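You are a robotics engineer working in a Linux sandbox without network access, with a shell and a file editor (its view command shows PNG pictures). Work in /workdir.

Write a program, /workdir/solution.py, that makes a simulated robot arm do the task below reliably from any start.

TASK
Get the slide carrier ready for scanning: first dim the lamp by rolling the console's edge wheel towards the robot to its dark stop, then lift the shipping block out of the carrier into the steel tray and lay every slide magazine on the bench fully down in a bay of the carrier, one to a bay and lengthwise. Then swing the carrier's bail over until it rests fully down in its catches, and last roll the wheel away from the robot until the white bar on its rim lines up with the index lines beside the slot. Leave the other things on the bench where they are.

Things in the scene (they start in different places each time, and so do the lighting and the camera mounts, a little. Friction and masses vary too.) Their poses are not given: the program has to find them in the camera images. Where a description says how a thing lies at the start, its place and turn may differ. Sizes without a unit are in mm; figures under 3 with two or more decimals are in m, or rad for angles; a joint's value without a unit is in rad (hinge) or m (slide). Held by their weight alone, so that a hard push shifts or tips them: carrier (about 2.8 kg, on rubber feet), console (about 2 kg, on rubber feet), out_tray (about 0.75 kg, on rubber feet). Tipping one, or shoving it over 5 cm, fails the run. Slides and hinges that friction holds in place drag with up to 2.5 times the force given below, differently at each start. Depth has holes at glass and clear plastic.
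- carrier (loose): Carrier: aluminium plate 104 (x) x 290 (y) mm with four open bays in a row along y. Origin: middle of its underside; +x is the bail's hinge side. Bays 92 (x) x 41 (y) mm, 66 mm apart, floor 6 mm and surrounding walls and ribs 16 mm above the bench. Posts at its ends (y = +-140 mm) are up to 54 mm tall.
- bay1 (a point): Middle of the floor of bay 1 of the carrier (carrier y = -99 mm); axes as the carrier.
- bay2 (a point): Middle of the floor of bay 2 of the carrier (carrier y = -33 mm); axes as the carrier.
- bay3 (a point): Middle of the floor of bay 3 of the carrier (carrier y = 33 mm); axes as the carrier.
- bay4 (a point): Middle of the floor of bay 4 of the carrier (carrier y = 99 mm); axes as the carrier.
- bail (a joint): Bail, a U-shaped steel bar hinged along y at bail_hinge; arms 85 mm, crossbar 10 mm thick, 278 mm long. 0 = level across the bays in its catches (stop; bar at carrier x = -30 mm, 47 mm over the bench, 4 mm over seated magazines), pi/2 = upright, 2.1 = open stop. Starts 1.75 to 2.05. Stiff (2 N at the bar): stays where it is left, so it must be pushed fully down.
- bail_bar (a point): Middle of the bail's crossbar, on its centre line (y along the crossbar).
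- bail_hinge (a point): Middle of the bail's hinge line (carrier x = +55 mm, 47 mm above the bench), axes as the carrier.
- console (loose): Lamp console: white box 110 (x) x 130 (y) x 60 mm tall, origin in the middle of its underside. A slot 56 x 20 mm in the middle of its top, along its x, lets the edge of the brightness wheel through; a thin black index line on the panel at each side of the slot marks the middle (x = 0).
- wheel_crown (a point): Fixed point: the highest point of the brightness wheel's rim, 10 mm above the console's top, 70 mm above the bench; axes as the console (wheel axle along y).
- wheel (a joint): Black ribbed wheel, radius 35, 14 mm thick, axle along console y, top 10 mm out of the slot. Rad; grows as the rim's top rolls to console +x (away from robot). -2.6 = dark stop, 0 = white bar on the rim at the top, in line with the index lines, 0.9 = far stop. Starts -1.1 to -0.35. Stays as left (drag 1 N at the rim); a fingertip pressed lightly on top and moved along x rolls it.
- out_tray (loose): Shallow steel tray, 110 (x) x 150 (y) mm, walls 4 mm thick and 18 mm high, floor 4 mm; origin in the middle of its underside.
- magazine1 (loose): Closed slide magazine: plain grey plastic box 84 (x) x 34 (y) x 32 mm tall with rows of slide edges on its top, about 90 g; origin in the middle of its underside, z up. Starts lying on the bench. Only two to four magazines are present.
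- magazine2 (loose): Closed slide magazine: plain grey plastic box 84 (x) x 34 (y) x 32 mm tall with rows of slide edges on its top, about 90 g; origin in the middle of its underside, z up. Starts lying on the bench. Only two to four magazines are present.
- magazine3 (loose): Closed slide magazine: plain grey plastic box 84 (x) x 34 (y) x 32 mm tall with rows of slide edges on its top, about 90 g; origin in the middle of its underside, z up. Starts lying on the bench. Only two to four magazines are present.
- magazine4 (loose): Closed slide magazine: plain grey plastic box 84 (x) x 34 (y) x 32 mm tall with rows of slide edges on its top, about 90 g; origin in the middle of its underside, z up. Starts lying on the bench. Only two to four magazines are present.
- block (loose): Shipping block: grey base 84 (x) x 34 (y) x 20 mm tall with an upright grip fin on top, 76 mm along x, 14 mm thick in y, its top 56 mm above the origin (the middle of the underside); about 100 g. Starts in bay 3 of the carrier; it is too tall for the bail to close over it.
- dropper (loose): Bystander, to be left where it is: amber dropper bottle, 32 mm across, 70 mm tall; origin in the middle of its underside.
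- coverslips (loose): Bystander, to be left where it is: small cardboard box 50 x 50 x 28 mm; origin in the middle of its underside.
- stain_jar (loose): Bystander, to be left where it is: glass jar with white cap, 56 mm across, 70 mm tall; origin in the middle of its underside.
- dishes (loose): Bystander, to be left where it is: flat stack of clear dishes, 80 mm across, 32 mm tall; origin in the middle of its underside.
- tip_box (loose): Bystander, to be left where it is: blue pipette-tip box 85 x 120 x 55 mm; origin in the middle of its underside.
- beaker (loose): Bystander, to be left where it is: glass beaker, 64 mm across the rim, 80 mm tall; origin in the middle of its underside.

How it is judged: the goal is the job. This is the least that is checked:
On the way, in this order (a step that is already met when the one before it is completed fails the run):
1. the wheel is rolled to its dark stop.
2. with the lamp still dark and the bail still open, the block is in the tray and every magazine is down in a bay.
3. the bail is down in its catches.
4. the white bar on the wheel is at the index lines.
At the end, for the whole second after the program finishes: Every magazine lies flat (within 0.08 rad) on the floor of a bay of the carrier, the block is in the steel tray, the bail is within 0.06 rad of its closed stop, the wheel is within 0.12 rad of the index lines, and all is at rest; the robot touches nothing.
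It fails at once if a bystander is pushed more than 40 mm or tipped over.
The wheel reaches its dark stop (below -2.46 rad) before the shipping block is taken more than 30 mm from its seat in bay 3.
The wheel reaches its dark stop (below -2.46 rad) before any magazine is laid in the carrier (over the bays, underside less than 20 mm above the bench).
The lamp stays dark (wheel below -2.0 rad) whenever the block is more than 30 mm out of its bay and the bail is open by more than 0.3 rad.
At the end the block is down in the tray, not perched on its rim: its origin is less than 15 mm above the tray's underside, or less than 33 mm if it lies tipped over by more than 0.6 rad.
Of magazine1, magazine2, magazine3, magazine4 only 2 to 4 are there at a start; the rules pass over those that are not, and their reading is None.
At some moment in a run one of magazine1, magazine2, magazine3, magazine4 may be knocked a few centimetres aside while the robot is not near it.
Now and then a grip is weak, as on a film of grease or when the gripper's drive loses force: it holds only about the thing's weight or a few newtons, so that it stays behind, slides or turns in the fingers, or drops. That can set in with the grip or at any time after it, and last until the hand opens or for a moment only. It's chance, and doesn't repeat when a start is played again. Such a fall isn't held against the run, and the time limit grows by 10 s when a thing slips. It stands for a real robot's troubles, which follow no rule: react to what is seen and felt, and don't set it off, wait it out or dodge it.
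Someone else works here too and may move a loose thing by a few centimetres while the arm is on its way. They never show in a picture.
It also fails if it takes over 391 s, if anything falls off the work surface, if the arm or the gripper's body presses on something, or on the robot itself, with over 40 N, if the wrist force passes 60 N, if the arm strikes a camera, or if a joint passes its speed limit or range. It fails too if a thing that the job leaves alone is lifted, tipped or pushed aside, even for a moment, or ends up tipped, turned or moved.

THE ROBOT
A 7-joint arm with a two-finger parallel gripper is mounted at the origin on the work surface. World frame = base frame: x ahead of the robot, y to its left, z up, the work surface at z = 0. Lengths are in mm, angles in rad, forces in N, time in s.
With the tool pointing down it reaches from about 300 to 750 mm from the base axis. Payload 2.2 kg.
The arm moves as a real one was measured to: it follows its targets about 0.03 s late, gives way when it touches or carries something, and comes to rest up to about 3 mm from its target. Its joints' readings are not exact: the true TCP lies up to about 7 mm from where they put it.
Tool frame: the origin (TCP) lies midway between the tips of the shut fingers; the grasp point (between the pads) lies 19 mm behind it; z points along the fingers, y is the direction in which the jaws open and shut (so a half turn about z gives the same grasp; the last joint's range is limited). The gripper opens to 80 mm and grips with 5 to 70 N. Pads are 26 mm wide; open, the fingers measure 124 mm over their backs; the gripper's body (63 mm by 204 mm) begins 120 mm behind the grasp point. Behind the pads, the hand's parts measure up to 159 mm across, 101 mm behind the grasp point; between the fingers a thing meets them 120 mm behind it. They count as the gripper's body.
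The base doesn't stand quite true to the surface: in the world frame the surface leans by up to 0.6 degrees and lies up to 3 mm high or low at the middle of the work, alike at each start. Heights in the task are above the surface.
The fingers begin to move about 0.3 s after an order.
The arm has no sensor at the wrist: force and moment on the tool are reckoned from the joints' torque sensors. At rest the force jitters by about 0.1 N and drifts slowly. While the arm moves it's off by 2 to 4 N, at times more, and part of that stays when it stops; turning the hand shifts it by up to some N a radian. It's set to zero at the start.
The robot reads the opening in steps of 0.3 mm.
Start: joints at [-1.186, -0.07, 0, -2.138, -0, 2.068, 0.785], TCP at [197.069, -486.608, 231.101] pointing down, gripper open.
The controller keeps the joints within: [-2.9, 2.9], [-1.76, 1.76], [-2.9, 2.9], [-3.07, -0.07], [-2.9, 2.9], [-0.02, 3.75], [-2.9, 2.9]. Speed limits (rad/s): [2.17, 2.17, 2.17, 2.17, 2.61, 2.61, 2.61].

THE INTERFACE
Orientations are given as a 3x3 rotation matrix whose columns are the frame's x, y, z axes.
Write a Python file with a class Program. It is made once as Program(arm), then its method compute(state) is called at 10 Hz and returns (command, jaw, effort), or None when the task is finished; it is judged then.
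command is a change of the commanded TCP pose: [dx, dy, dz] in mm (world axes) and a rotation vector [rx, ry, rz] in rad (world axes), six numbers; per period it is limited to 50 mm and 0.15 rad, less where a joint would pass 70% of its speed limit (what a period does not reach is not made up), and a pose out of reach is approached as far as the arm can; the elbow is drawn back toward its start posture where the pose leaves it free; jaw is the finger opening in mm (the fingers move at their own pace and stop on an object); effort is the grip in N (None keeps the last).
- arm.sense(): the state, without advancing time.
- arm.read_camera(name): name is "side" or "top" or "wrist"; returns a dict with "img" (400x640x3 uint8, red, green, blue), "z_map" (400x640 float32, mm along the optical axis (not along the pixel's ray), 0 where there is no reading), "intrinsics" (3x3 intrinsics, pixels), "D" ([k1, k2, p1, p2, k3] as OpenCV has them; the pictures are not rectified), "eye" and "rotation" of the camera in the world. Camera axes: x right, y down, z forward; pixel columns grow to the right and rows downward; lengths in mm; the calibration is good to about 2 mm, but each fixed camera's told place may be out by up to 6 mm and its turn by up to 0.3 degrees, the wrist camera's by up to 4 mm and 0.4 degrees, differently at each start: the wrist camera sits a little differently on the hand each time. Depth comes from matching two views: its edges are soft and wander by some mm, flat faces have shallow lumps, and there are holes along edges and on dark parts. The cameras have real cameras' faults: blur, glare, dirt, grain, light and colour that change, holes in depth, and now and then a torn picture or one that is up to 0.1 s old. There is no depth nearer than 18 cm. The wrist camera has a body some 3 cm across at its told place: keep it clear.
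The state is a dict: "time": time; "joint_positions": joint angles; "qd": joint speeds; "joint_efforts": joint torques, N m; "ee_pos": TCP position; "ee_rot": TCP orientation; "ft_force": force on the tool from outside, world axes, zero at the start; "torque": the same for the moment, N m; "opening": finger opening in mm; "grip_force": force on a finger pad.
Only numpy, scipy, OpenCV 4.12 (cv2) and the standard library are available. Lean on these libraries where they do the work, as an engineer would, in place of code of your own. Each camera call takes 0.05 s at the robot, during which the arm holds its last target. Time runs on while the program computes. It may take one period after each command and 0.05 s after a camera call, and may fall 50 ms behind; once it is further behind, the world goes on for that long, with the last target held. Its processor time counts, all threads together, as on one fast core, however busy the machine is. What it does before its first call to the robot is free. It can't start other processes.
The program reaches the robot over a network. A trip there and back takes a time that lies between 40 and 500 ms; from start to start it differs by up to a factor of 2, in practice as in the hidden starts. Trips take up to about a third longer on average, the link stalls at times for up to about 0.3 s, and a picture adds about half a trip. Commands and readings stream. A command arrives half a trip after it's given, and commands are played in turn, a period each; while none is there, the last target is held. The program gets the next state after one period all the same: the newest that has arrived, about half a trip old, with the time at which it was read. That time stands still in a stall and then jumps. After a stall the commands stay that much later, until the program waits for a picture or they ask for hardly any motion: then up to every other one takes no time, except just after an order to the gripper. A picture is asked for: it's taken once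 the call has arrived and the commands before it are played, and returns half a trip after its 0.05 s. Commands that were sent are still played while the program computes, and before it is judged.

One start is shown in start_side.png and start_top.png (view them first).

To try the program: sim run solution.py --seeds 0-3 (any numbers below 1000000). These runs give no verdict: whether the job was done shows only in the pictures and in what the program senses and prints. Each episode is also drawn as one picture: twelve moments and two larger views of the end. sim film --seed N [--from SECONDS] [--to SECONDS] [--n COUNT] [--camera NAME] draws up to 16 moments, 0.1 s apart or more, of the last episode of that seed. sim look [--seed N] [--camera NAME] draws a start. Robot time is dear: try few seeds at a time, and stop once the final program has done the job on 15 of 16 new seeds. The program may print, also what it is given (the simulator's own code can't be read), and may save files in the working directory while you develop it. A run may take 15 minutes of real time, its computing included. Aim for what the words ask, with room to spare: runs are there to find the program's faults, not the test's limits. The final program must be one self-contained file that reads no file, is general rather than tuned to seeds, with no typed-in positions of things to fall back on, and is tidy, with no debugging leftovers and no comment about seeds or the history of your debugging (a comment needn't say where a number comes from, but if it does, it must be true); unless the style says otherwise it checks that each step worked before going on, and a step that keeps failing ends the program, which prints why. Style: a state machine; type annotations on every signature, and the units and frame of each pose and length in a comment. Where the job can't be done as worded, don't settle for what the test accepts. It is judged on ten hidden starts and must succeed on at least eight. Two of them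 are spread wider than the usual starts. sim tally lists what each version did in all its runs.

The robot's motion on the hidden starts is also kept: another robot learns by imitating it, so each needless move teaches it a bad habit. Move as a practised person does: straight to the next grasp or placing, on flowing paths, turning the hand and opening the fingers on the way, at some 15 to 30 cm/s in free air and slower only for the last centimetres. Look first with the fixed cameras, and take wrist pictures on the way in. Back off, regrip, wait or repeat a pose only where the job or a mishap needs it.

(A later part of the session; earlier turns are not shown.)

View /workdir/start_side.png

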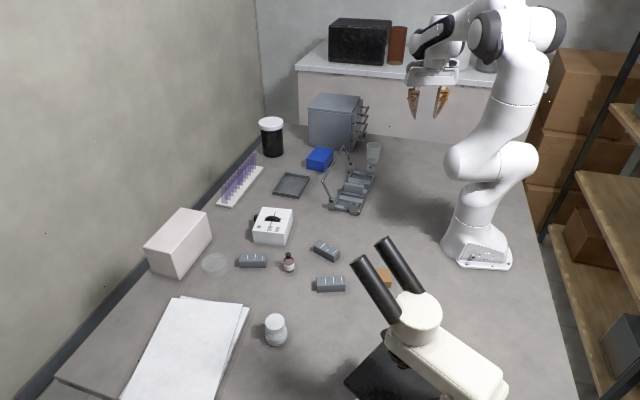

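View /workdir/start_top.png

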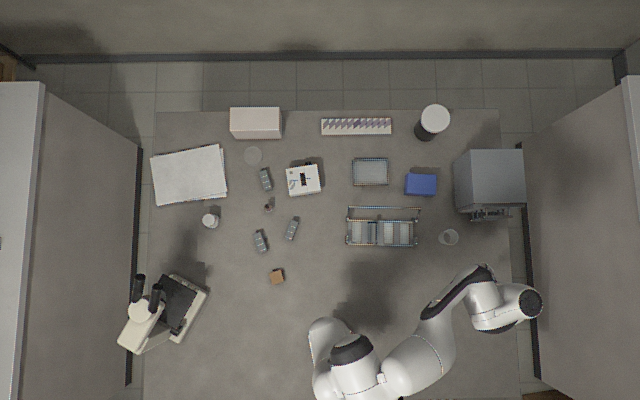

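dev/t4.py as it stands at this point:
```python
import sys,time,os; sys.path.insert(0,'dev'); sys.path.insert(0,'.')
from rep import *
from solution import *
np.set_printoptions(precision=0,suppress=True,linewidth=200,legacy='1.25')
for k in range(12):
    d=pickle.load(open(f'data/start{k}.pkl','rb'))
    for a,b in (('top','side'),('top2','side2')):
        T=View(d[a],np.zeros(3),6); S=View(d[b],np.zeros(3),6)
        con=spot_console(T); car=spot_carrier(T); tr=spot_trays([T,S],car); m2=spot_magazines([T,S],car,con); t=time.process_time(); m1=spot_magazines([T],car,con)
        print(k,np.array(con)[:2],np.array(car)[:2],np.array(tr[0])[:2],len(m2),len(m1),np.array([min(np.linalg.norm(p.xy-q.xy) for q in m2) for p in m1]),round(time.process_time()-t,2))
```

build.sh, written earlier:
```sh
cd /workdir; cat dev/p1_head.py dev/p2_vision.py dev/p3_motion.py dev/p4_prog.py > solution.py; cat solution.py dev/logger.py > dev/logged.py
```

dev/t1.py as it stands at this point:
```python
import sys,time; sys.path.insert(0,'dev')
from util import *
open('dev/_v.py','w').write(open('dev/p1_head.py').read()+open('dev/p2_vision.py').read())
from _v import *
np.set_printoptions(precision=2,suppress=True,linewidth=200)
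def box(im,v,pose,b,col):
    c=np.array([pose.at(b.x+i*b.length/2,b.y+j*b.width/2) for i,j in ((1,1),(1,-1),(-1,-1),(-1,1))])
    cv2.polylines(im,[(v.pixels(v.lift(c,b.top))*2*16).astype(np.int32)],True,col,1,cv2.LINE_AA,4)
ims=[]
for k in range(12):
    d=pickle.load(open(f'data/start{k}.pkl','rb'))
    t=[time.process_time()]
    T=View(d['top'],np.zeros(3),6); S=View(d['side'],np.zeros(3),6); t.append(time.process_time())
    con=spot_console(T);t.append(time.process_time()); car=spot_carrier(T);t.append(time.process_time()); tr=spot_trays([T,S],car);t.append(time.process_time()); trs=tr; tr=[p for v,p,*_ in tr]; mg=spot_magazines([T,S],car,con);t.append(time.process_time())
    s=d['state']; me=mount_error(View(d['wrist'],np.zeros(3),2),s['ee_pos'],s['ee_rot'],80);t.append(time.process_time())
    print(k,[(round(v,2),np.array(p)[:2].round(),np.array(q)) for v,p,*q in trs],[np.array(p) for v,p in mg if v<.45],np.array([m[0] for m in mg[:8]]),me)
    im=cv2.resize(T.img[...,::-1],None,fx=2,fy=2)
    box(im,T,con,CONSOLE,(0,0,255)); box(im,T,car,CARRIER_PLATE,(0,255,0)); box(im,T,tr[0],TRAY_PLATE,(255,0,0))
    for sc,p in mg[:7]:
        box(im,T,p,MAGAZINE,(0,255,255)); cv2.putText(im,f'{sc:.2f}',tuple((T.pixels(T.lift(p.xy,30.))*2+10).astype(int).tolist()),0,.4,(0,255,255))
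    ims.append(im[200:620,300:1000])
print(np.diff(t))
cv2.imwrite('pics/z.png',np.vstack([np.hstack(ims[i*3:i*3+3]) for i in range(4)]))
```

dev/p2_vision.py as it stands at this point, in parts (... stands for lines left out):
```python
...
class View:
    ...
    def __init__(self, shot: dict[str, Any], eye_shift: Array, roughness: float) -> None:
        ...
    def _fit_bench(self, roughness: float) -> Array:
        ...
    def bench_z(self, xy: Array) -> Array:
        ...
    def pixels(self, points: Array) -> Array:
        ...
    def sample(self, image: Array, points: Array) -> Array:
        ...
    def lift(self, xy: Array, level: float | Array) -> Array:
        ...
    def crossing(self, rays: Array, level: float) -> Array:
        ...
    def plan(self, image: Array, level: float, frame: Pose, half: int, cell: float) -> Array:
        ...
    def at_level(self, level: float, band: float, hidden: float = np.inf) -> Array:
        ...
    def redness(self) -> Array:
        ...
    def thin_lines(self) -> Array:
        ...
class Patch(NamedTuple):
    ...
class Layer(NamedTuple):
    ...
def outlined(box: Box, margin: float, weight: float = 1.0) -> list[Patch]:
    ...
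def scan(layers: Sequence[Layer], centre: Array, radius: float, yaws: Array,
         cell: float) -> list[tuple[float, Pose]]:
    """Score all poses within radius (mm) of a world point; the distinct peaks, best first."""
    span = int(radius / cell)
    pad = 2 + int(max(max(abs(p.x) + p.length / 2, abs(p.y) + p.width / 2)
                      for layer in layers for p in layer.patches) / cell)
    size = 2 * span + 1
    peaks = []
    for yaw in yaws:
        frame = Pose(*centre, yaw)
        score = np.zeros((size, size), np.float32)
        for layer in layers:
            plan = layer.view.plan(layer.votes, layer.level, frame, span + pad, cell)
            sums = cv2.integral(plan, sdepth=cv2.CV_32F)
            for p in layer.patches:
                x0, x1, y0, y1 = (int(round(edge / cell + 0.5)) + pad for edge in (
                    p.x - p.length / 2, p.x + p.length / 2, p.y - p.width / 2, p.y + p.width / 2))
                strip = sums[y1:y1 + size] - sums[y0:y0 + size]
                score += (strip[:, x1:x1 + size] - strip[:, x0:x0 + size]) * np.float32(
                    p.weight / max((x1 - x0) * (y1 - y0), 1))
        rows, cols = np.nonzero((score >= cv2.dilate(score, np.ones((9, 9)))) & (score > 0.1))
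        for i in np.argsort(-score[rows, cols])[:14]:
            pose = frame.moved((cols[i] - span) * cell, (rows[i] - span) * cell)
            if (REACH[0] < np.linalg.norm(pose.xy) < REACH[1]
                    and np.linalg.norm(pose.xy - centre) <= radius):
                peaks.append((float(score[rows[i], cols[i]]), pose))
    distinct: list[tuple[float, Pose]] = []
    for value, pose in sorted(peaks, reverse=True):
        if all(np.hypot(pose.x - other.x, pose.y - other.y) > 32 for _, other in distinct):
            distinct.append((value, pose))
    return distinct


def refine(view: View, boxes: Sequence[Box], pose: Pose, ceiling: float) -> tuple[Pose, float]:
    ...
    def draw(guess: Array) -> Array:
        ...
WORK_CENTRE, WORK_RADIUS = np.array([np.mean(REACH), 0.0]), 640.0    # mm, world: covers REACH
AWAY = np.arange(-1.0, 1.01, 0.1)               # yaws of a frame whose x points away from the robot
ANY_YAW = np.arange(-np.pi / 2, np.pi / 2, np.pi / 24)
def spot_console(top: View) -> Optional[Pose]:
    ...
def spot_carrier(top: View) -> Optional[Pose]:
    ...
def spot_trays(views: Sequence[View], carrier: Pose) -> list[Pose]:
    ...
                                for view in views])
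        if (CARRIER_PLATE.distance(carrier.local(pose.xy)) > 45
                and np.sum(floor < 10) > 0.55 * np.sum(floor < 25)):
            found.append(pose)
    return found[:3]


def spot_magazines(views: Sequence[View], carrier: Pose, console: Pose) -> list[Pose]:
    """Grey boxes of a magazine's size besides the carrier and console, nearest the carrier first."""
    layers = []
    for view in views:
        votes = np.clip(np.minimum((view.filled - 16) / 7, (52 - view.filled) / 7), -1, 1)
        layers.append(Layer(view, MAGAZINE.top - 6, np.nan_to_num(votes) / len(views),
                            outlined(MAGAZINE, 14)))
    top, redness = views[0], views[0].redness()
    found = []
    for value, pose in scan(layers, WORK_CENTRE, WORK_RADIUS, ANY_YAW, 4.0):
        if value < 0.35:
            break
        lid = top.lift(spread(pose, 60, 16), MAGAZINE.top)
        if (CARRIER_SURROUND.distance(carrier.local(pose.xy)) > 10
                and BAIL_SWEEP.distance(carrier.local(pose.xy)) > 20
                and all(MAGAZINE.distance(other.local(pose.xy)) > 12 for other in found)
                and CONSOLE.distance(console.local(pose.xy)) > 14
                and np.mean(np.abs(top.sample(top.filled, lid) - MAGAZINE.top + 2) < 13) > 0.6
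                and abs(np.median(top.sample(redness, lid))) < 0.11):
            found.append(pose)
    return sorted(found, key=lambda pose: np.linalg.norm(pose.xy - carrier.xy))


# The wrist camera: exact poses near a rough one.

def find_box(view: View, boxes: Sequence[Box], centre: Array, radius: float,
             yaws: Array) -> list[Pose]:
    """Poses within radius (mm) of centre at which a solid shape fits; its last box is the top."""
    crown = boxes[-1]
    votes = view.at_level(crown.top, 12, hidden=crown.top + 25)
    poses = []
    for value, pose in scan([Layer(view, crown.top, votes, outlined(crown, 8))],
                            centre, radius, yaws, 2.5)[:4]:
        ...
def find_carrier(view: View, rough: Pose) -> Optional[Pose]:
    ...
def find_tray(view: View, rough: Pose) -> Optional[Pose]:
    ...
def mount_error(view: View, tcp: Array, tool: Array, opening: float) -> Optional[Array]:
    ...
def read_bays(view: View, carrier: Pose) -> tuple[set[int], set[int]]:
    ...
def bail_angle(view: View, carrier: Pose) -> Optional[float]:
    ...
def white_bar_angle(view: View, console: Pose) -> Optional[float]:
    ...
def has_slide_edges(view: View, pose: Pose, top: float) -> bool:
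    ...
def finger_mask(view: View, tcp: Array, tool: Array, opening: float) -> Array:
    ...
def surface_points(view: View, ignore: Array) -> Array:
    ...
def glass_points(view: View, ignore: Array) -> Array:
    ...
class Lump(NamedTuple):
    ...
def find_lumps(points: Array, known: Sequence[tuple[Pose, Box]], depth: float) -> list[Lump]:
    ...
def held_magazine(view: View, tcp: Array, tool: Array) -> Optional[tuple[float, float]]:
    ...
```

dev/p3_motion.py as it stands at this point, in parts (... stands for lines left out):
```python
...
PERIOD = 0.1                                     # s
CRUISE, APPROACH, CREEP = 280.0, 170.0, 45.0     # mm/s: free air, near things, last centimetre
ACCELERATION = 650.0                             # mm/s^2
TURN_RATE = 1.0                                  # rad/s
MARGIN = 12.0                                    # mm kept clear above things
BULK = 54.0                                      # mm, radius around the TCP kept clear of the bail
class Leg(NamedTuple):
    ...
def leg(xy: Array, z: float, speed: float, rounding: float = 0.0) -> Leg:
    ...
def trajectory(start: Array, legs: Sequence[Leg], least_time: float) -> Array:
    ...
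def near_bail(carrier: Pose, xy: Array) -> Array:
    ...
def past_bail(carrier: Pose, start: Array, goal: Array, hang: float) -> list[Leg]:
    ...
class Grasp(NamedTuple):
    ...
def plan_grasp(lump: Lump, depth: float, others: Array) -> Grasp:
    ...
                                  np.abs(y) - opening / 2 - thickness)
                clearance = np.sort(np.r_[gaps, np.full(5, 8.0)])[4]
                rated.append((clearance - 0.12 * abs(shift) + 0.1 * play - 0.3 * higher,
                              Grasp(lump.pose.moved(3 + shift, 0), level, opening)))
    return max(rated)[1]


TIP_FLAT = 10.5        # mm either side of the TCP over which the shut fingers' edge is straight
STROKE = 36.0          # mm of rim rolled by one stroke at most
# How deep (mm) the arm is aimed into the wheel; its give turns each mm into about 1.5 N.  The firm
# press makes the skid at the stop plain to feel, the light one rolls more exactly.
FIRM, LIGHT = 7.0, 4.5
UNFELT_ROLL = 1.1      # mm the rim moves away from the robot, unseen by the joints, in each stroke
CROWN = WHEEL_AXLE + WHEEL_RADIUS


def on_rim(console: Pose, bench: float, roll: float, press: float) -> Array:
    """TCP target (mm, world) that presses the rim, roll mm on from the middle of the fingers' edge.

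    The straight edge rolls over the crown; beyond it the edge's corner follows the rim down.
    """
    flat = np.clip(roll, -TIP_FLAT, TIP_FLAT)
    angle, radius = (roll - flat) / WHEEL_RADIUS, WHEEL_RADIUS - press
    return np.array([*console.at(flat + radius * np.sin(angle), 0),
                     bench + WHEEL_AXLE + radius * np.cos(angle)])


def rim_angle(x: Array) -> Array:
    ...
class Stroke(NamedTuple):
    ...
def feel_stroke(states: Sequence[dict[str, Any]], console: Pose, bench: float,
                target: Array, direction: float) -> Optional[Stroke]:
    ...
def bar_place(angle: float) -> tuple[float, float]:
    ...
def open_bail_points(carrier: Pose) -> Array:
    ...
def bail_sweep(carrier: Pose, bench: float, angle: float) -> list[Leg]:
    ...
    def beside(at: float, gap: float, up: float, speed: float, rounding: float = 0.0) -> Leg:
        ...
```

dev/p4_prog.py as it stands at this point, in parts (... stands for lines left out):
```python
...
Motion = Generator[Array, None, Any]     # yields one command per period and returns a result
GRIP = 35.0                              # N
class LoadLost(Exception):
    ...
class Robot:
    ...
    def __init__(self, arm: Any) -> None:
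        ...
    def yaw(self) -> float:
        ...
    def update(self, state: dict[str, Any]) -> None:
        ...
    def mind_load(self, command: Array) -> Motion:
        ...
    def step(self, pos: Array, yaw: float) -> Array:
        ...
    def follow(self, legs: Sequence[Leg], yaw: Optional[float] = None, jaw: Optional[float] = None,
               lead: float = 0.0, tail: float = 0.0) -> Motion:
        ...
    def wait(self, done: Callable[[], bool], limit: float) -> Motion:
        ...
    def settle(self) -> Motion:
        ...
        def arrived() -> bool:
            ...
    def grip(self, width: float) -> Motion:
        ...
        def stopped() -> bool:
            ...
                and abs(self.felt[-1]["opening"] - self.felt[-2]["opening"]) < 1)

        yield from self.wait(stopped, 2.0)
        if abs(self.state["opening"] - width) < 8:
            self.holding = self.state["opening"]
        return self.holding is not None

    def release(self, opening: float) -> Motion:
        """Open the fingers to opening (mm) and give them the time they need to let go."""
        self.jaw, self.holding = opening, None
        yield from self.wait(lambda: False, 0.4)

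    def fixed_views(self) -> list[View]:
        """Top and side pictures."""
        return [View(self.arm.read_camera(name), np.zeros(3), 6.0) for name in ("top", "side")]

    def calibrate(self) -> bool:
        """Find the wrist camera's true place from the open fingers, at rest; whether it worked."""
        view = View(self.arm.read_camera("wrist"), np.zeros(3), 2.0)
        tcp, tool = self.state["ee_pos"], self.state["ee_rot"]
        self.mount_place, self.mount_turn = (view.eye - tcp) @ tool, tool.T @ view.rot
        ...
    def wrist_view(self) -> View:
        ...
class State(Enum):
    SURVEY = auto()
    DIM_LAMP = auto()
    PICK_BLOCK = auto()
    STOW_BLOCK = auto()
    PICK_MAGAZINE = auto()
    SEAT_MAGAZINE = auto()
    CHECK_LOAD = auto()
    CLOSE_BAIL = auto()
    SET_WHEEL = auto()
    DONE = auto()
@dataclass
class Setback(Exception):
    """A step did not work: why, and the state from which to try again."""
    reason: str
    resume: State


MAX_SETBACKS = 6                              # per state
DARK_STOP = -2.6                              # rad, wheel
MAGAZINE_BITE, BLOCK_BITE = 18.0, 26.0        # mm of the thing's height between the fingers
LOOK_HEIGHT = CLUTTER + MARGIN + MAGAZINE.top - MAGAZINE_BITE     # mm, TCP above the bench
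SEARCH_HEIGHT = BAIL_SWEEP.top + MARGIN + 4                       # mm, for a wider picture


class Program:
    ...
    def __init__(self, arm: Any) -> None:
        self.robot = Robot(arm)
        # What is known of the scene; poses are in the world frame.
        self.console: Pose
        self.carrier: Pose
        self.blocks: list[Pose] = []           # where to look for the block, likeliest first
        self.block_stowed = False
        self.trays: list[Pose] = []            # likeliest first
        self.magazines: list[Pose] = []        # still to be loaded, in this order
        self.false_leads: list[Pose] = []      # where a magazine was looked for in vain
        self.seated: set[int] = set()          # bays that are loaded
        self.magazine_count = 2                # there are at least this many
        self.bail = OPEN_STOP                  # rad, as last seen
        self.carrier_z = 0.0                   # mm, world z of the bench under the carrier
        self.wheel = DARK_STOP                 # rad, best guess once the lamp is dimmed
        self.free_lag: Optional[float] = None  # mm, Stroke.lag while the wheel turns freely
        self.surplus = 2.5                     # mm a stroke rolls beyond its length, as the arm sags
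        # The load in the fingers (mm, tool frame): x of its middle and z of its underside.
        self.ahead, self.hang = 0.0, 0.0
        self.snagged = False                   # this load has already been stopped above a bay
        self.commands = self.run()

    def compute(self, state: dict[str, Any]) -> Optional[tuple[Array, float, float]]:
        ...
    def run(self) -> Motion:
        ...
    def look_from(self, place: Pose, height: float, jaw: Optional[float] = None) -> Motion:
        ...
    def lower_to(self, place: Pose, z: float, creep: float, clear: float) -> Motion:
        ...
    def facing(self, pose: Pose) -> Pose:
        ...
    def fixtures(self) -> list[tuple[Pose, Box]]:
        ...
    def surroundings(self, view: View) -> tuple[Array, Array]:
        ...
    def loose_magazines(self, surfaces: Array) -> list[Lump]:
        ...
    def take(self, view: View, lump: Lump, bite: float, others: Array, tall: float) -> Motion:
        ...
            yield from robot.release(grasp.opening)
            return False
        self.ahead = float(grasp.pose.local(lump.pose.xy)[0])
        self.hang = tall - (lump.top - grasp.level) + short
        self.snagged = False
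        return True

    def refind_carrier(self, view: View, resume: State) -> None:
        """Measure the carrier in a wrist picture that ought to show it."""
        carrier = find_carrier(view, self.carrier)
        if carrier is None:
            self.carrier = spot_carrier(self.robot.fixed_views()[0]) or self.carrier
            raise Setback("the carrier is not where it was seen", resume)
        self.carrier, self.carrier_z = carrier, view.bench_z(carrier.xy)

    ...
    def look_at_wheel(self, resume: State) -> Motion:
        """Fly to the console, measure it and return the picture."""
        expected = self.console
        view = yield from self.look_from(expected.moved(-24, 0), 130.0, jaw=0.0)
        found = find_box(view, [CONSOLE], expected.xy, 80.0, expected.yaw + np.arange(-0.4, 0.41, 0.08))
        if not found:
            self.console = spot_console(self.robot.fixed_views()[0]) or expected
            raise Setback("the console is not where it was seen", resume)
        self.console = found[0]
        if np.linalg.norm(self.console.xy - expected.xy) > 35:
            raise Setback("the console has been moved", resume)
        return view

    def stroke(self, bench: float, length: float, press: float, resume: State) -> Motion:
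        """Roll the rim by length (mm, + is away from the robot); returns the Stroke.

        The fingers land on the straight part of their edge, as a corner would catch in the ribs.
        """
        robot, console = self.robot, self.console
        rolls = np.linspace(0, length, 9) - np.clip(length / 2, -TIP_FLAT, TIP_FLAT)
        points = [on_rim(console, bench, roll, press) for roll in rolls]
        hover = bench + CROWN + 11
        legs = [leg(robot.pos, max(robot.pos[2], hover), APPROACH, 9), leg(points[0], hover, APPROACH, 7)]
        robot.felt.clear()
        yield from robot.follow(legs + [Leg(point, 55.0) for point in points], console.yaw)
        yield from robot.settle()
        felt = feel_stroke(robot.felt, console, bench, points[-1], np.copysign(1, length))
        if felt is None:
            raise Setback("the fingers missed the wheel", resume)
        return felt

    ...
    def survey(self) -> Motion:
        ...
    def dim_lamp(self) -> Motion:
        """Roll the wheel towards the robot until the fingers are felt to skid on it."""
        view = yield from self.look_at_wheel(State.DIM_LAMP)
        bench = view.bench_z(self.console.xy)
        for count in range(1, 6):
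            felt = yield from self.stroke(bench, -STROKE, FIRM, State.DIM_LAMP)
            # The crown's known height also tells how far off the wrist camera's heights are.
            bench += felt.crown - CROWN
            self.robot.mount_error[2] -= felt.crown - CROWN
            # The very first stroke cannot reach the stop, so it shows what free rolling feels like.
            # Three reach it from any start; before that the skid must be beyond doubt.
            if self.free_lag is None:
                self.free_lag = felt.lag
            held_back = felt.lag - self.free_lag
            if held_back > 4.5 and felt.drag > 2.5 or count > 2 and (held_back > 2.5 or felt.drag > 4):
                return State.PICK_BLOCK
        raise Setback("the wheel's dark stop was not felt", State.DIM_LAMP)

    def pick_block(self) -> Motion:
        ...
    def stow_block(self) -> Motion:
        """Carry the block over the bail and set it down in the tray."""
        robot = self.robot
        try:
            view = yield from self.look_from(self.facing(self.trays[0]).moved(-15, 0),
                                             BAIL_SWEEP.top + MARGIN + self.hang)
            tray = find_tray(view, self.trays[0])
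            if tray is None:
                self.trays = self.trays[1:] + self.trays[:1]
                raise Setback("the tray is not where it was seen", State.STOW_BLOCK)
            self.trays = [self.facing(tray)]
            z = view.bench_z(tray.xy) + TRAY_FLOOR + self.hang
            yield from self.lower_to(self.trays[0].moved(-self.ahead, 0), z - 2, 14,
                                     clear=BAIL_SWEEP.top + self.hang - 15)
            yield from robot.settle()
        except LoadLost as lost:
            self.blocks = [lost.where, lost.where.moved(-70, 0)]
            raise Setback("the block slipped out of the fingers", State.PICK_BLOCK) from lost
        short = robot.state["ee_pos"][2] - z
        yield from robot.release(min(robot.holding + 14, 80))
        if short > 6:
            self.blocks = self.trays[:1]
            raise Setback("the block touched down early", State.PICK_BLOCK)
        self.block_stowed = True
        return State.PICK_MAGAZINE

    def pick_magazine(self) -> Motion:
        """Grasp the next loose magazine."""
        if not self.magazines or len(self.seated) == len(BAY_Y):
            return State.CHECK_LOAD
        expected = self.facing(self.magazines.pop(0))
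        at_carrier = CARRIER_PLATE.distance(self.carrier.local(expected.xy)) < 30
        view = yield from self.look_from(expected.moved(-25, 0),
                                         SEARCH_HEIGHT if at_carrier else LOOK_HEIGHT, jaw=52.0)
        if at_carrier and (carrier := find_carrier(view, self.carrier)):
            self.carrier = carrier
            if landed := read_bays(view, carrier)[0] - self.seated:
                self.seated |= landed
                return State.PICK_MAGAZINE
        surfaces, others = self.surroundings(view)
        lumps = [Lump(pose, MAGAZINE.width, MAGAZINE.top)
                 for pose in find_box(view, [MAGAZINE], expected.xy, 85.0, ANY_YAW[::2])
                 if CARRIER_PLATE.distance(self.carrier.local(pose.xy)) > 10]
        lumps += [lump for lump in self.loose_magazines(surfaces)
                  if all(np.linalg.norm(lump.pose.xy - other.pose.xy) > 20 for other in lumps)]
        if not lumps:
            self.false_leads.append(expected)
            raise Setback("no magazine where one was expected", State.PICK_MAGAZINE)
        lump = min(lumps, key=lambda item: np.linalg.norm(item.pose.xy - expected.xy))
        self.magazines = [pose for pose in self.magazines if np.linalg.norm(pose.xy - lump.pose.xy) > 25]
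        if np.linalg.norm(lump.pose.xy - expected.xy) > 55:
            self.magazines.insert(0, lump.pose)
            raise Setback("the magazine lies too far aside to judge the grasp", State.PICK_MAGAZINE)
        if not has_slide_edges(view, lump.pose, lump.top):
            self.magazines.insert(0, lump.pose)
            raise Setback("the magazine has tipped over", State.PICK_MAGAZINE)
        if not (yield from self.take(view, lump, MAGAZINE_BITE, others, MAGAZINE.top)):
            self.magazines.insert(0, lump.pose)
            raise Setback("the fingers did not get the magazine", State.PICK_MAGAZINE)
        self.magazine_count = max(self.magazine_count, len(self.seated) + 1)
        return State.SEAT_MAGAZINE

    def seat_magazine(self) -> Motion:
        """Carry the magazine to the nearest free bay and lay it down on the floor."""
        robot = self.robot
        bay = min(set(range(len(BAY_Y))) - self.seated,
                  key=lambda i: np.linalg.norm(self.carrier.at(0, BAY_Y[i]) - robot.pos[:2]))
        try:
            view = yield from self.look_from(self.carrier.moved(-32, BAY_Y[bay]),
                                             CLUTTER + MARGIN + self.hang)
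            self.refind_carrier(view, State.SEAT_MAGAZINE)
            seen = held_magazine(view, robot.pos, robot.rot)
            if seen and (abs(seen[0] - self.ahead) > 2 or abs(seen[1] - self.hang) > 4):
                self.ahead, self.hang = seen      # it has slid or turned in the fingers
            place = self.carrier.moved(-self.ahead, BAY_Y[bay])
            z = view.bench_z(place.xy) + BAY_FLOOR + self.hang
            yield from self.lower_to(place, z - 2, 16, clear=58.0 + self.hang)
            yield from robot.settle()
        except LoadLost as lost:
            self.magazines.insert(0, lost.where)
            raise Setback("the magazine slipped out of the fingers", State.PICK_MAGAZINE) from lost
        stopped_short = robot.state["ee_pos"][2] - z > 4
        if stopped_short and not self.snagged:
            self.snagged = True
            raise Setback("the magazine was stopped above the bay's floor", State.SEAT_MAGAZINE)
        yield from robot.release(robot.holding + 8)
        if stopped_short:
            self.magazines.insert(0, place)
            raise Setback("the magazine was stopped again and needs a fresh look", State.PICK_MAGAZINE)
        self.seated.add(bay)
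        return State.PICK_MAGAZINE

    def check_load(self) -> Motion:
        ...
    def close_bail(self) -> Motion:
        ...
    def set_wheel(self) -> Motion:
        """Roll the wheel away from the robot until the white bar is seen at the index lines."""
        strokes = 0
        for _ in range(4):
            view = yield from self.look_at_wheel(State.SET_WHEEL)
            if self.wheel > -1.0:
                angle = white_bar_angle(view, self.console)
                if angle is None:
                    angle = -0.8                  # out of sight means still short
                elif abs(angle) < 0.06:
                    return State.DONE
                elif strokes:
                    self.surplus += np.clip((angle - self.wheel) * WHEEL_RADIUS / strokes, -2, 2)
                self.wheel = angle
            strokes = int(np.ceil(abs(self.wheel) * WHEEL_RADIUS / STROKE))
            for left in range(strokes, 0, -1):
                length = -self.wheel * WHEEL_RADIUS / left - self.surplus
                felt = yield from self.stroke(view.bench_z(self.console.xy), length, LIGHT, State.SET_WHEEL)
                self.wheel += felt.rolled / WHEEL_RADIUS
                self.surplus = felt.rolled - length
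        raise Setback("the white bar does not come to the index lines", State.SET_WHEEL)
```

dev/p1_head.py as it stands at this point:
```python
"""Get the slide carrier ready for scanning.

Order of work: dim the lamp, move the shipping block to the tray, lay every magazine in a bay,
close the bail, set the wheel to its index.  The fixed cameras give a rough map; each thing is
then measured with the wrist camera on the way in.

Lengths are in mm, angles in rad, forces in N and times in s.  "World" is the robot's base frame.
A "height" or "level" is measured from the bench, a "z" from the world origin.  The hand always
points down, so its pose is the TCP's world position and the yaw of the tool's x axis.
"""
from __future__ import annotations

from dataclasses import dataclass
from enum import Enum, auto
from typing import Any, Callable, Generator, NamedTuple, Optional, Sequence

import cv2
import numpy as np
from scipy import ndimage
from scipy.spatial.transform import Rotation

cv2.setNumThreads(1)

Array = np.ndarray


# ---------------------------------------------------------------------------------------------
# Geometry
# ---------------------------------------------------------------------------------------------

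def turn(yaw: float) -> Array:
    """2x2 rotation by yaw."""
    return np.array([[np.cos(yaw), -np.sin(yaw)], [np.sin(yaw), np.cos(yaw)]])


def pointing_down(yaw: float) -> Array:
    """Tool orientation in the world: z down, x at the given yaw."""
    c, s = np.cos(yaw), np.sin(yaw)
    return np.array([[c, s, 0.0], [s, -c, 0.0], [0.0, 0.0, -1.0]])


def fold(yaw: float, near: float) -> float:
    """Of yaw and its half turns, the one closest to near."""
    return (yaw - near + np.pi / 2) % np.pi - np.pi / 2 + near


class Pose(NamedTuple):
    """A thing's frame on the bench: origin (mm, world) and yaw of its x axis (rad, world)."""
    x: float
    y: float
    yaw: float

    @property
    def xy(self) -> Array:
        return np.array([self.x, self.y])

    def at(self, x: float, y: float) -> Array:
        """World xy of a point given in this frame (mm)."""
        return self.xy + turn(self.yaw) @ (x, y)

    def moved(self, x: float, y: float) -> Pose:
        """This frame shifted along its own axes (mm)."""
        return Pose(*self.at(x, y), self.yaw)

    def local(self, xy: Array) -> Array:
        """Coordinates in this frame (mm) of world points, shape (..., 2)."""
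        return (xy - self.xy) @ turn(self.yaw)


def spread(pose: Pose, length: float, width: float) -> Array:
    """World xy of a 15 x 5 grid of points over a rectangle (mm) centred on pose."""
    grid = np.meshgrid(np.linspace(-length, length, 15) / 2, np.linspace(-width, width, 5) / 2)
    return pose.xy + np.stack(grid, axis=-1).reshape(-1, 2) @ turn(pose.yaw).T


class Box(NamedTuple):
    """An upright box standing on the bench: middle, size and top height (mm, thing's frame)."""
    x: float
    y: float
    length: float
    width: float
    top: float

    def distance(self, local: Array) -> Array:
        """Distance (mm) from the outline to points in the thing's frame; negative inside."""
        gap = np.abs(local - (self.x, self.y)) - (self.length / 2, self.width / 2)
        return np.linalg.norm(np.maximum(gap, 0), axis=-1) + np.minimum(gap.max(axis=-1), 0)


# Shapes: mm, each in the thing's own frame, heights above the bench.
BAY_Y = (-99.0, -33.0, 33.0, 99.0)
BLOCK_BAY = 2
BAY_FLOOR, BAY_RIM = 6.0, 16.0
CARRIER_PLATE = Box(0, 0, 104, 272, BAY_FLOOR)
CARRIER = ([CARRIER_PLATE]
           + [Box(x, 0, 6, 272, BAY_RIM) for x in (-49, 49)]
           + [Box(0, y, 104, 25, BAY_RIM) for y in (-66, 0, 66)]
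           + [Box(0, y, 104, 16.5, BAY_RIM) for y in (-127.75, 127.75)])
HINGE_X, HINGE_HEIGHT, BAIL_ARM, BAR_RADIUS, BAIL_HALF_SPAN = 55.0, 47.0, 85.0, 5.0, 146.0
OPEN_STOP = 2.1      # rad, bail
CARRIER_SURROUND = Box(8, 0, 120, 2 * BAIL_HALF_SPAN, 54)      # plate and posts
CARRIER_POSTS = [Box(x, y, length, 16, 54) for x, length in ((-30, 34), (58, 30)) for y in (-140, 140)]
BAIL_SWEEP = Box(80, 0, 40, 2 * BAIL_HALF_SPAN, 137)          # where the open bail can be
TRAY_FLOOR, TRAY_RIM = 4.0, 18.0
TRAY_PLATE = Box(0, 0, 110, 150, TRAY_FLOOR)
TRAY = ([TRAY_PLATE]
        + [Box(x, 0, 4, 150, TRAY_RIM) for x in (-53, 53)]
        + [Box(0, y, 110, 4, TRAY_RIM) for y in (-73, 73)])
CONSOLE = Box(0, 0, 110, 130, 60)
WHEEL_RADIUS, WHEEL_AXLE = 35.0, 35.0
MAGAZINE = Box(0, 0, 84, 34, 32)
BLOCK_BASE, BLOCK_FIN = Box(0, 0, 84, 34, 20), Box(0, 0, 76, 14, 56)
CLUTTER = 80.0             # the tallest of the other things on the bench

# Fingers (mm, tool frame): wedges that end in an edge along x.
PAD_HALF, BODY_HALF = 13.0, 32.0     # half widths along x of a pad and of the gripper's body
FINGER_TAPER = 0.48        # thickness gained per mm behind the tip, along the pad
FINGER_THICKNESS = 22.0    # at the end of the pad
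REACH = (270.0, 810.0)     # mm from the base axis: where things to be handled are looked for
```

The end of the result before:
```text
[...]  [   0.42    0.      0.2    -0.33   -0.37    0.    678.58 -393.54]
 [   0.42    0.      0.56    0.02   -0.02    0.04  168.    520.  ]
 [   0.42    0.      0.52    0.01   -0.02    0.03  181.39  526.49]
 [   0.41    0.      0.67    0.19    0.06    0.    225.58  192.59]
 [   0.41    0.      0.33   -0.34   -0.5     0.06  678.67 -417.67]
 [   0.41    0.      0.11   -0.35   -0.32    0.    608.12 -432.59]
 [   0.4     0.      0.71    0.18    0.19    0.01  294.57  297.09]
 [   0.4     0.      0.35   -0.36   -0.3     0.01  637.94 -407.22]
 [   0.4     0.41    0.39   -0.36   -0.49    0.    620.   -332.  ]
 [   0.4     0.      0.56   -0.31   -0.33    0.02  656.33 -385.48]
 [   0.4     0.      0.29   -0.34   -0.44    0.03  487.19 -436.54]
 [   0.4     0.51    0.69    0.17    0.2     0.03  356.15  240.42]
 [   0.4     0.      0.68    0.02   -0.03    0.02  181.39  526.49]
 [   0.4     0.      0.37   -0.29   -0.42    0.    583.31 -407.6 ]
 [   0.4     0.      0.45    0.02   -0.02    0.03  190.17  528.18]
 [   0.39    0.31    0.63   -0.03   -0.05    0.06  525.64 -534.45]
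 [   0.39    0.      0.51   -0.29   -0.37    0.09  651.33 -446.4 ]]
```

```bash
cd /workdir; python3 - <<'EOF'
s=open('dev/p2_vision.py').read()
a=s.index('def spot_magazines'); b=s.index('# The wrist camera: exact')
s=s[:a]+'''def spot_magazines(views: Sequence[View], carrier: Pose, console: Pose) -> list[Pose]:
    """Magazines off the carrier, nearest it first: grey boxes of their size with glass on top.

    One view is enough for a magazine, as long as no other sees bare bench in its place.
    """
    found: list[Pose] = []
    for view in views:
        votes = np.nan_to_num(np.clip(np.minimum(view.filled - 16, 52 - view.filled) / 7, -1, 1))
        redness, holes = view.redness(), np.isnan(view.height).astype(np.float32)
        for value, pose in scan([Layer(view, MAGAZINE.top - 6, votes, outlined(MAGAZINE, 14))],
                                WORK_CENTRE, WORK_RADIUS, ANY_YAW, 4.0):
            if value < 0.38:
                break
            on_carrier = carrier.local(pose.xy)
            if (min(CARRIER_SURROUND.distance(on_carrier), BAIL_SWEEP.distance(on_carrier) - 10,
                    CONSOLE.distance(console.local(pose.xy))) < 12
                    or any(MAGAZINE.distance(other.local(pose.xy)) < 14 for other in found)):
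                continue
            lid = view.lift(spread(pose, 60, 16), MAGAZINE.top)
            if (np.mean(np.abs(view.sample(view.filled, lid) - MAGAZINE.top + 2) < 13) > 0.75
                    and abs(np.median(view.sample(redness, lid))) < 0.11
                    and (np.mean(view.sample(holes, lid)) > 0.1 or value > 0.58)
                    and all(np.mean(other.sample(other.filled, lid) < 12) < 0.7 for other in views)):
                found.append(pose)
    return sorted(found, key=lambda pose: np.linalg.norm(pose.xy - carrier.xy))


'''+s[b:]
open('dev/p2_vision.py','w').write(s)

s=open('dev/p3_motion.py').read()
s=s.replace("""# How deep (mm) the arm is aimed into the wheel; its give turns each mm into about 1.5 N.  The firm
# press makes the skid at the stop plain to feel, the light one rolls more exactly.
FIRM, LIGHT = 7.0, 4.5
""","""PRESS = 4.5            # mm that the arm is aimed into the wheel; its give makes this about 7 N
""").replace("UNFELT_ROLL = 1.1","UNFELT_ROLL = 1.3")
s=s.replace("def on_rim(console: Pose, bench: float, roll: float, press: float)","def on_rim(console: Pose, bench: float, roll: float)").replace("WHEEL_RADIUS - press","WHEEL_RADIUS - PRESS")
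s=s.replace('''TIP_FLAT = 10.5''','''def plan_roll(lump: Lump, side: float, bench: float) -> list[Leg]:
    """Legs that tip a box a quarter turn towards side (+1 or -1, its y) with the shut fingers.

    They press on the middle of its top and follow that point round the edge it turns on.
    """
    radius = np.hypot(lump.width / 2, lump.top)
    lean = np.arctan2(lump.width / 2, lump.top)
    arc = [leg(lump.pose.at(0, side * (lump.width / 2 + (radius - 2.5) * np.sin(angle))),
               bench + (radius - 2.5) * np.cos(angle), CREEP)
           for angle in np.linspace(-lean, 1.05 - lean, 9)]
    return ([leg(lump.pose.xy, bench + CLUTTER + MARGIN, APPROACH, 12),
             leg(lump.pose.xy, bench + lump.top + 8, APPROACH)] + arc)


TIP_FLAT = 10.5''')
open('dev/p3_motion.py','w').write(s)

s=open('dev/p4_prog.py').read()
s=s.replace("def stroke(self, bench: float, length: float, press: float, resume: State)","def stroke(self, bench: float, length: float, resume: State)").replace("on_rim(console, bench, roll, press)","on_rim(console, bench, roll)")
s=s.replace("length, LIGHT, State.SET_WHEEL","length, State.SET_WHEEL").replace("self.surplus = 2.5","self.surplus = 2.7")
s=s.replace('''        if felt is None:
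            raise Setback("the fingers missed the wheel", resume)
''','''        if felt is None:
            robot.mount_error[2] += 2.0      # reach a little deeper next time
            raise Setback("the fingers missed the wheel", resume)
''')
a=s.index("        bench = view.bench_z(self.console.xy)\n        for count"); b=s.index("        raise Setback(\"the wheel's dark stop")
s=s[:a]+'''        seen_bench = view.bench_z(self.console.xy)
        bench = seen_bench - 3.0      # aim low until touch has checked the camera's heights
        for count in range(1, 6):
            felt = yield from self.stroke(bench, -STROKE, State.DIM_LAMP)
            bench += felt.crown - CROWN
            self.robot.mount_error[2] += seen_bench - bench
            seen_bench = bench
            # The very first stroke cannot reach the stop, so it shows what free rolling feels like.
            # Three reach it from any start; before that the skid must be beyond doubt.
            if self.free_lag is None:
                self.free_lag = felt.lag
            held_back = felt.lag - self.free_lag
            if held_back > 3.5 and felt.drag > 2 or count > 2 and (held_back > 2 or felt.drag > 3.5):
                return State.PICK_BLOCK
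'''+s[b:]
s=s.replace('''    def release(self, opening: float) -> Motion:
        """Open the fingers to opening (mm) and give them the time they need to let go."""
        self.jaw, self.holding = opening, None
        yield from self.wait(lambda: False, 0.4)

    def fixed_views(self) -> list[View]:
        """Top and side pictures."""
        return [View(self.arm.read_camera(name), np.zeros(3), 6.0) for name in ("top", "side")]
''','''    def release(self, opening: float, pause: float = 0.4) -> Motion:
        """Open the fingers to opening (mm); they have let go 0.4 s later."""
        self.jaw, self.holding = opening, None
        yield from self.wait(lambda: False, pause)

    def fixed_views(self, names: Sequence[str] = ("top", "side")) -> list[View]:
        """Pictures from the fixed cameras."""
        return [View(self.arm.read_camera(name), np.zeros(3), 6.0) for name in names]
''')
s=s.replace("self.robot.fixed_views()[0]",'*self.robot.fixed_views(["top"])')
s=s.replace('''    def refind_carrier(''','''    def let_go(self, play: float) -> Motion:
        """Open the fingers by play (mm) and meanwhile see if a waiting magazine has been moved."""
        robot = self.robot
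        yield from robot.release(min(robot.holding + play, 80.0), 0.2 if self.magazines else 0.4)
        if not self.magazines:
            return
        seen = spot_magazines(robot.fixed_views(["top"]), self.carrier, self.console)
        new = [pose for pose in seen if all(apart(pose, known) > 25 for known in self.magazines)]
        for i, known in enumerate(self.magazines):
            nearest = min(seen if any(apart(pose, known) <= 25 for pose in seen) else new,
                          key=lambda pose: apart(pose, known), default=known)
            if apart(nearest, known) < 120:
                self.magazines[i] = nearest

    def roll_over(self, view: View, lump: Lump, others: Array) -> Motion:
        """Give a tipped magazine a quarter turn, always the same way, until it is upright."""
        robot = self.robot
        pose = self.facing(lump.pose)
        if self.roll_side == 0:
            near = pose.local(others[:, :2])
            near = near[(np.abs(near[:, 0]) < 50) & (np.abs(near[:, 1]) > lump.width / 2 + 4), 1]
            room = [np.sort(np.r_[side * near[side * near > 0], np.full(9, 200.0)])[8] for side in (-1, 1)]
            self.roll_side = 1 if room[1] > room[0] else -1
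        robot.jaw = 0.0
        yield from robot.follow(plan_roll(lump._replace(pose=pose), self.roll_side, view.bench_z(pose.xy)),
                                pose.yaw, tail=50.0)
        self.magazines.insert(0, pose.moved(0, self.roll_side * MAGAZINE.width))

    def refind_carrier(''')
s=s.replace('''            self.magazines.insert(0, lump.pose)
            raise Setback("the magazine has tipped over", State.PICK_MAGAZINE)''','''            yield from self.roll_over(view, lump, others)
            raise Setback("the magazine had tipped over", State.PICK_MAGAZINE)
        self.roll_side = 0''')
s=s.replace('''        self.commands = self.run()''','''        self.roll_side = 0                     # +1 or -1 while a tipped magazine is being rolled
        self.commands = self.run()''')
s=s.replace("yield from robot.release(min(robot.holding + 14, 80))","yield from self.let_go(14)").replace("yield from robot.release(robot.holding + 8)","yield from self.let_go(8)")
s=s.replace("MAX_SETBACKS = 6 ","MAX_SETBACKS = 8 ")
import re
s=re.sub(r"np\.linalg\.norm\(([\w.]+)\.xy - ([\w.]+)\.xy\)",r"apart(\1, \2)",s)
open('dev/p4_prog.py','w').write(s)
s=open('dev/p2_vision.py').read()
s=re.sub(r"np\.linalg\.norm\(([\w.]+)\.xy - ([\w.]+)\.xy\)",r"apart(\1, \2)",s).replace("np.hypot(pose.x - other.x, pose.y - other.y)","apart(pose, other)")
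open('dev/p2_vision.py','w').write(s)
s=open('dev/p1_head.py').read()
s=s.replace("def spread(",'''def apart(a: Pose, b: Pose) -> float:
    """Distance (mm) between two origins."""
    return float(np.hypot(a.x - b.x, a.y - b.y))


def spread(''')
open('dev/p1_head.py','w').write(s)
EOF
sh dev/build.sh; python3 dev/t4.py; sim run dev/logged.py --seeds 9-12 | grep -v drawn
```

```text
0 [640. 121.] [ 526. -139.] [ 670. -163.] 2 2 [0. 0.] 0.05
0 [640. 121.] [ 526. -144.] [ 670. -163.] 2 2 [0. 0.] 0.05
1 [644.  61.] [ 415. -245.] [ 614. -142.] 3 3 [0. 0. 0.] 0.04
1 [644.  61.] [ 415. -240.] [ 614. -142.] 3 3 [0. 0. 0.] 0.04
2 [666. -34.] [ 482. -227.] [ 664. -231.] 4 4 [0. 0. 0. 0.] 0.05
2 [666. -34.] [ 487. -226.] [ 666. -226.] 4 4 [0. 0. 0. 0.] 0.05
3 [637. 103.] [ 464. -208.] [ 660. -240.] 3 3 [0. 0. 0.] 0.05
3 [636. 106.] [ 458. -213.] [ 660. -240.] 3 3 [0. 0. 0.] 0.06
4 [650. 155.] [ 516. -244.] [710. -68.] 4 4 [0. 0. 0. 0.] 0.05
4 [650. 150.] [ 521. -239.] [705. -70.] 5 4 [0. 0. 0. 0.] 0.06
5 [641.  63.] [ 480. -175.] [ 665. -110.] 4 4 [0. 0. 0. 0.] 0.05
5 [640.  61.] [ 485. -180.] [ 661. -115.] 4 4 [0. 0. 0. 0.] 0.05
6 [618. 128.] [ 453. -112.] [ 640. -120.] 3 3 [0. 0. 0.] 0.05
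6 [622. 126.] [ 453. -112.] [ 640. -120.] 3 3 [0. 0. 0.] 0.05
7 [645.  90.] [ 460. -270.] [ 629. -215.] 6 4 [0. 0. 0. 0.] 0.05
7 [645.  90.] [ 458. -268.] [ 625. -215.] 5 4 [0. 0. 0. 0.] 0.05
8 [619.  88.] [444. -50.] [ 649. -287.] 4 3 [0. 0. 0.] 0.05
8 [619.  88.] [444. -45.] [ 645. -285.] 3 3 [0. 0. 0.] 0.05
9 [624.  84.] [ 483. -131.] [ 670. -160.] 4 3 [13.  8.  0.] 0.05
9 [625.  90.] [ 483. -136.] [ 670. -160.] 3 3 [0. 0. 0.] 0.05
10 [635.  86.] [ 413. -213.] [ 615. -146.] 3 3 [0. 0. 0.] 0.05
10 [639.  84.] [ 413. -213.] [ 615. -146.] 3 3 [0. 0. 0.] 0.05
11 [650. 100.] [ 420. -249.] [ 630. -230.] 4 4 [0. 0. 0. 0.] 0.05
11 [645. 100.] [ 420. -244.] [ 625. -230.] 4 4 [0. 0. 0. 0.] 0.05
seed 9: ran (73.32 s, 0.97 s of it while the program computed)
  peaks (forces smoothed over 0.04 s; joint_speed as a share of its limit): {'wrist_N': 10.77, 'joint_speed': 0.49}; upsets: ['magazine2 was moved 22 mm at 7.1 s', 'magazine4 knocked at 37.9 s']
  printed:
    LOG 12
      mount_error [0.88, -2.0, 0.0]
     stroke -36.0 [-31.5   1.8   0.5  69.8] y 0.5
     stroke -36.0 [-31.7   3.3   0.4  69.9] y -0.2
     stroke -36.0 [-28.7   4.8   3.2  69.9] y 0.6
      plan_grasp [ 3.  35.9 31.3]
    23.2 s, PICK_MAGAZINE: the magazine lies too far aside to judge the grasp
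    26.2 s, PICK_MAGAZINE: no magazine where one was expected
      plan_grasp [ 3. 14. 52.]
      held_magazine [-3.1, 14.43]
      plan_grasp [ 3. 14. 52.]
      held_magazine [-2.29, 15.4]
      plan_grasp [ 3. 14. 52.]
      held_magazine [-2.74, 14.2]
      read_bays ({1, 2, 3}, {0})
      bail_angle 1.91
     stroke 27.6 [29.8  1.4 -1.6 69.9] y -0.4
     stroke 28.4 [30.5  2.3 -1.5 69.9] y -0.6
     stroke 28.6 [30.9  1.1 -1.5 69.9] y -0.6
      white_bar_angle -0.01
    71.5 s: done, 3 magazines loaded.
seed 10: ran (73.6 s, 0.88 s of it while the program computed)
  peaks (forces smoothed over 0.04 s; joint_speed as a share of its limit): {'wrist_N': 11.55, 'joint_speed': 0.46}; upsets: ['magazine2 knocked at 15.7 s']
  printed:
    LOG 14
      mount_error [3.0, 2.12, 0.0]
     stroke -36.0 [-32.4   1.8  -0.7  72.7] y 7.7
     stroke -36.0 [-32.5   0.2   0.1  70.4] y -0.3
     stroke -36.0 [-28.1   6.1   3.9  70.2] y 0.4
      plan_grasp [ 3.  36.1 31.9]
      plan_grasp [ 3. 14. 52.]
      held_magazine [-3.03, 14.75]
      plan_grasp [ 3. 14. 52.]
      held_magazine [-2.27, 14.12]
      plan_grasp [ 3. 14. 52.]
      held_magazine [-2.86, 13.87]
      read_bays ({1, 2, 3}, {0})
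      bail_angle 1.84
     stroke 27.6 [29.4 -0.1 -0.6 69.4] y -0.4
     stroke 29.1 [30.9  2.1 -0.6 69.3] y -0.4
     stroke 28.9 [30.8  1.1 -0.6 69.3] y -0.3
      white_bar_angle -0.06
    71.6 s: done, 3 magazines loaded.
seed 11: ran (87.65 s, 0.89 s of it while the program computed)
  peaks (forces smoothed over 0.04 s; joint_speed as a share of its limit): {'wrist_N': 13.23, 'joint_speed': 0.46}; upsets: ['magazine3 knocked at 22.5 s']
  printed:
    LOG 13
      mount_error [4.0, -1.88, 0.0]
     stroke -36.0 [-31.5   1.4   0.2  72.7] y -7.3
     stroke -36.0 [-30.6   3.3   1.6  70.7] y -6.5
     stroke -36.0 [-28.5   4.8   3.4  70.1] y 0.1
      plan_grasp [ 3.  36.2 31.7]
    17.1 s, STOW_BLOCK: the block slipped out of the fingers
      plan_grasp [ 3.  36.2 31.9]
      plan_grasp [ 3. 14. 52.]
      held_magazine [-2.58, 14.2]
      plan_grasp [ 3. 14. 52.]
      held_magazine [-3.72, 13.56]
      plan_grasp [ 3. 14. 52.]
      held_magazine [-3.41, 13.69]
      plan_grasp [ 3. 14. 41.]
      held_magazine [-2.67, 13.62]
      read_bays ({0, 1, 2, 3}, set())
      bail_angle 2.0
     stroke 27.6 [28.7  3.3 -0.2 69.2] y -0.1
     stroke 30.1 [31.4  1.9 -0.4 69.1] y -0.1
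     stroke 29.6 [30.7  1.9 -0.3 69.1] y -0.2
      white_bar_angle -0.09
     stroke 3.1 [ 3.8  2.4  0.5 69.2] y 0.3
      white_bar_angle 0.01
    85.9 s: done, 4 magazines loaded.
seed 12: ran (68.3 s, 0.89 s of it while the program computed)
  peaks (forces smoothed over 0.04 s; joint_speed as a share of its limit): {'wrist_N': 10.32, 'joint_speed': 0.48}; upsets: ['magazine2 knocked at 14.7 s']
  printed:
    LOG 15
      mount_error [0.62, 0.12, 0.0]
     stroke -36.0 [-30.6   1.8   0.4  68.9] y -0.3
     stroke -36.0 [-31.3   2.    0.3  69.6] y -0.4
     stroke -36.0 [-28.9   4.    2.7  69.9] y 0.1
      plan_grasp [ 3.  36.1 32. ]
      plan_grasp [ 3. 14. 52.]
      held_magazine [-2.41, 16.85]
      plan_grasp [ 3. 14. 52.]
      held_magazine [-2.99, 16.22]
      plan_grasp [ 3. 14. 52.]
      held_magazine [-4.32, 25.46]
      read_bays ({1, 2, 3}, {0})
      bail_angle 2.02
     stroke 27.6 [29.7  1.  -1.1 69.9] y -0.4
     stroke 28.5 [30.9  0.3 -1.2 70. ] y -0.5
     stroke 27.9 [30.6  2.9 -1.1 69.8] y -0.5
      white_bar_angle -0.02
    66.5 s: done, 3 magazines loaded.
4 run
```

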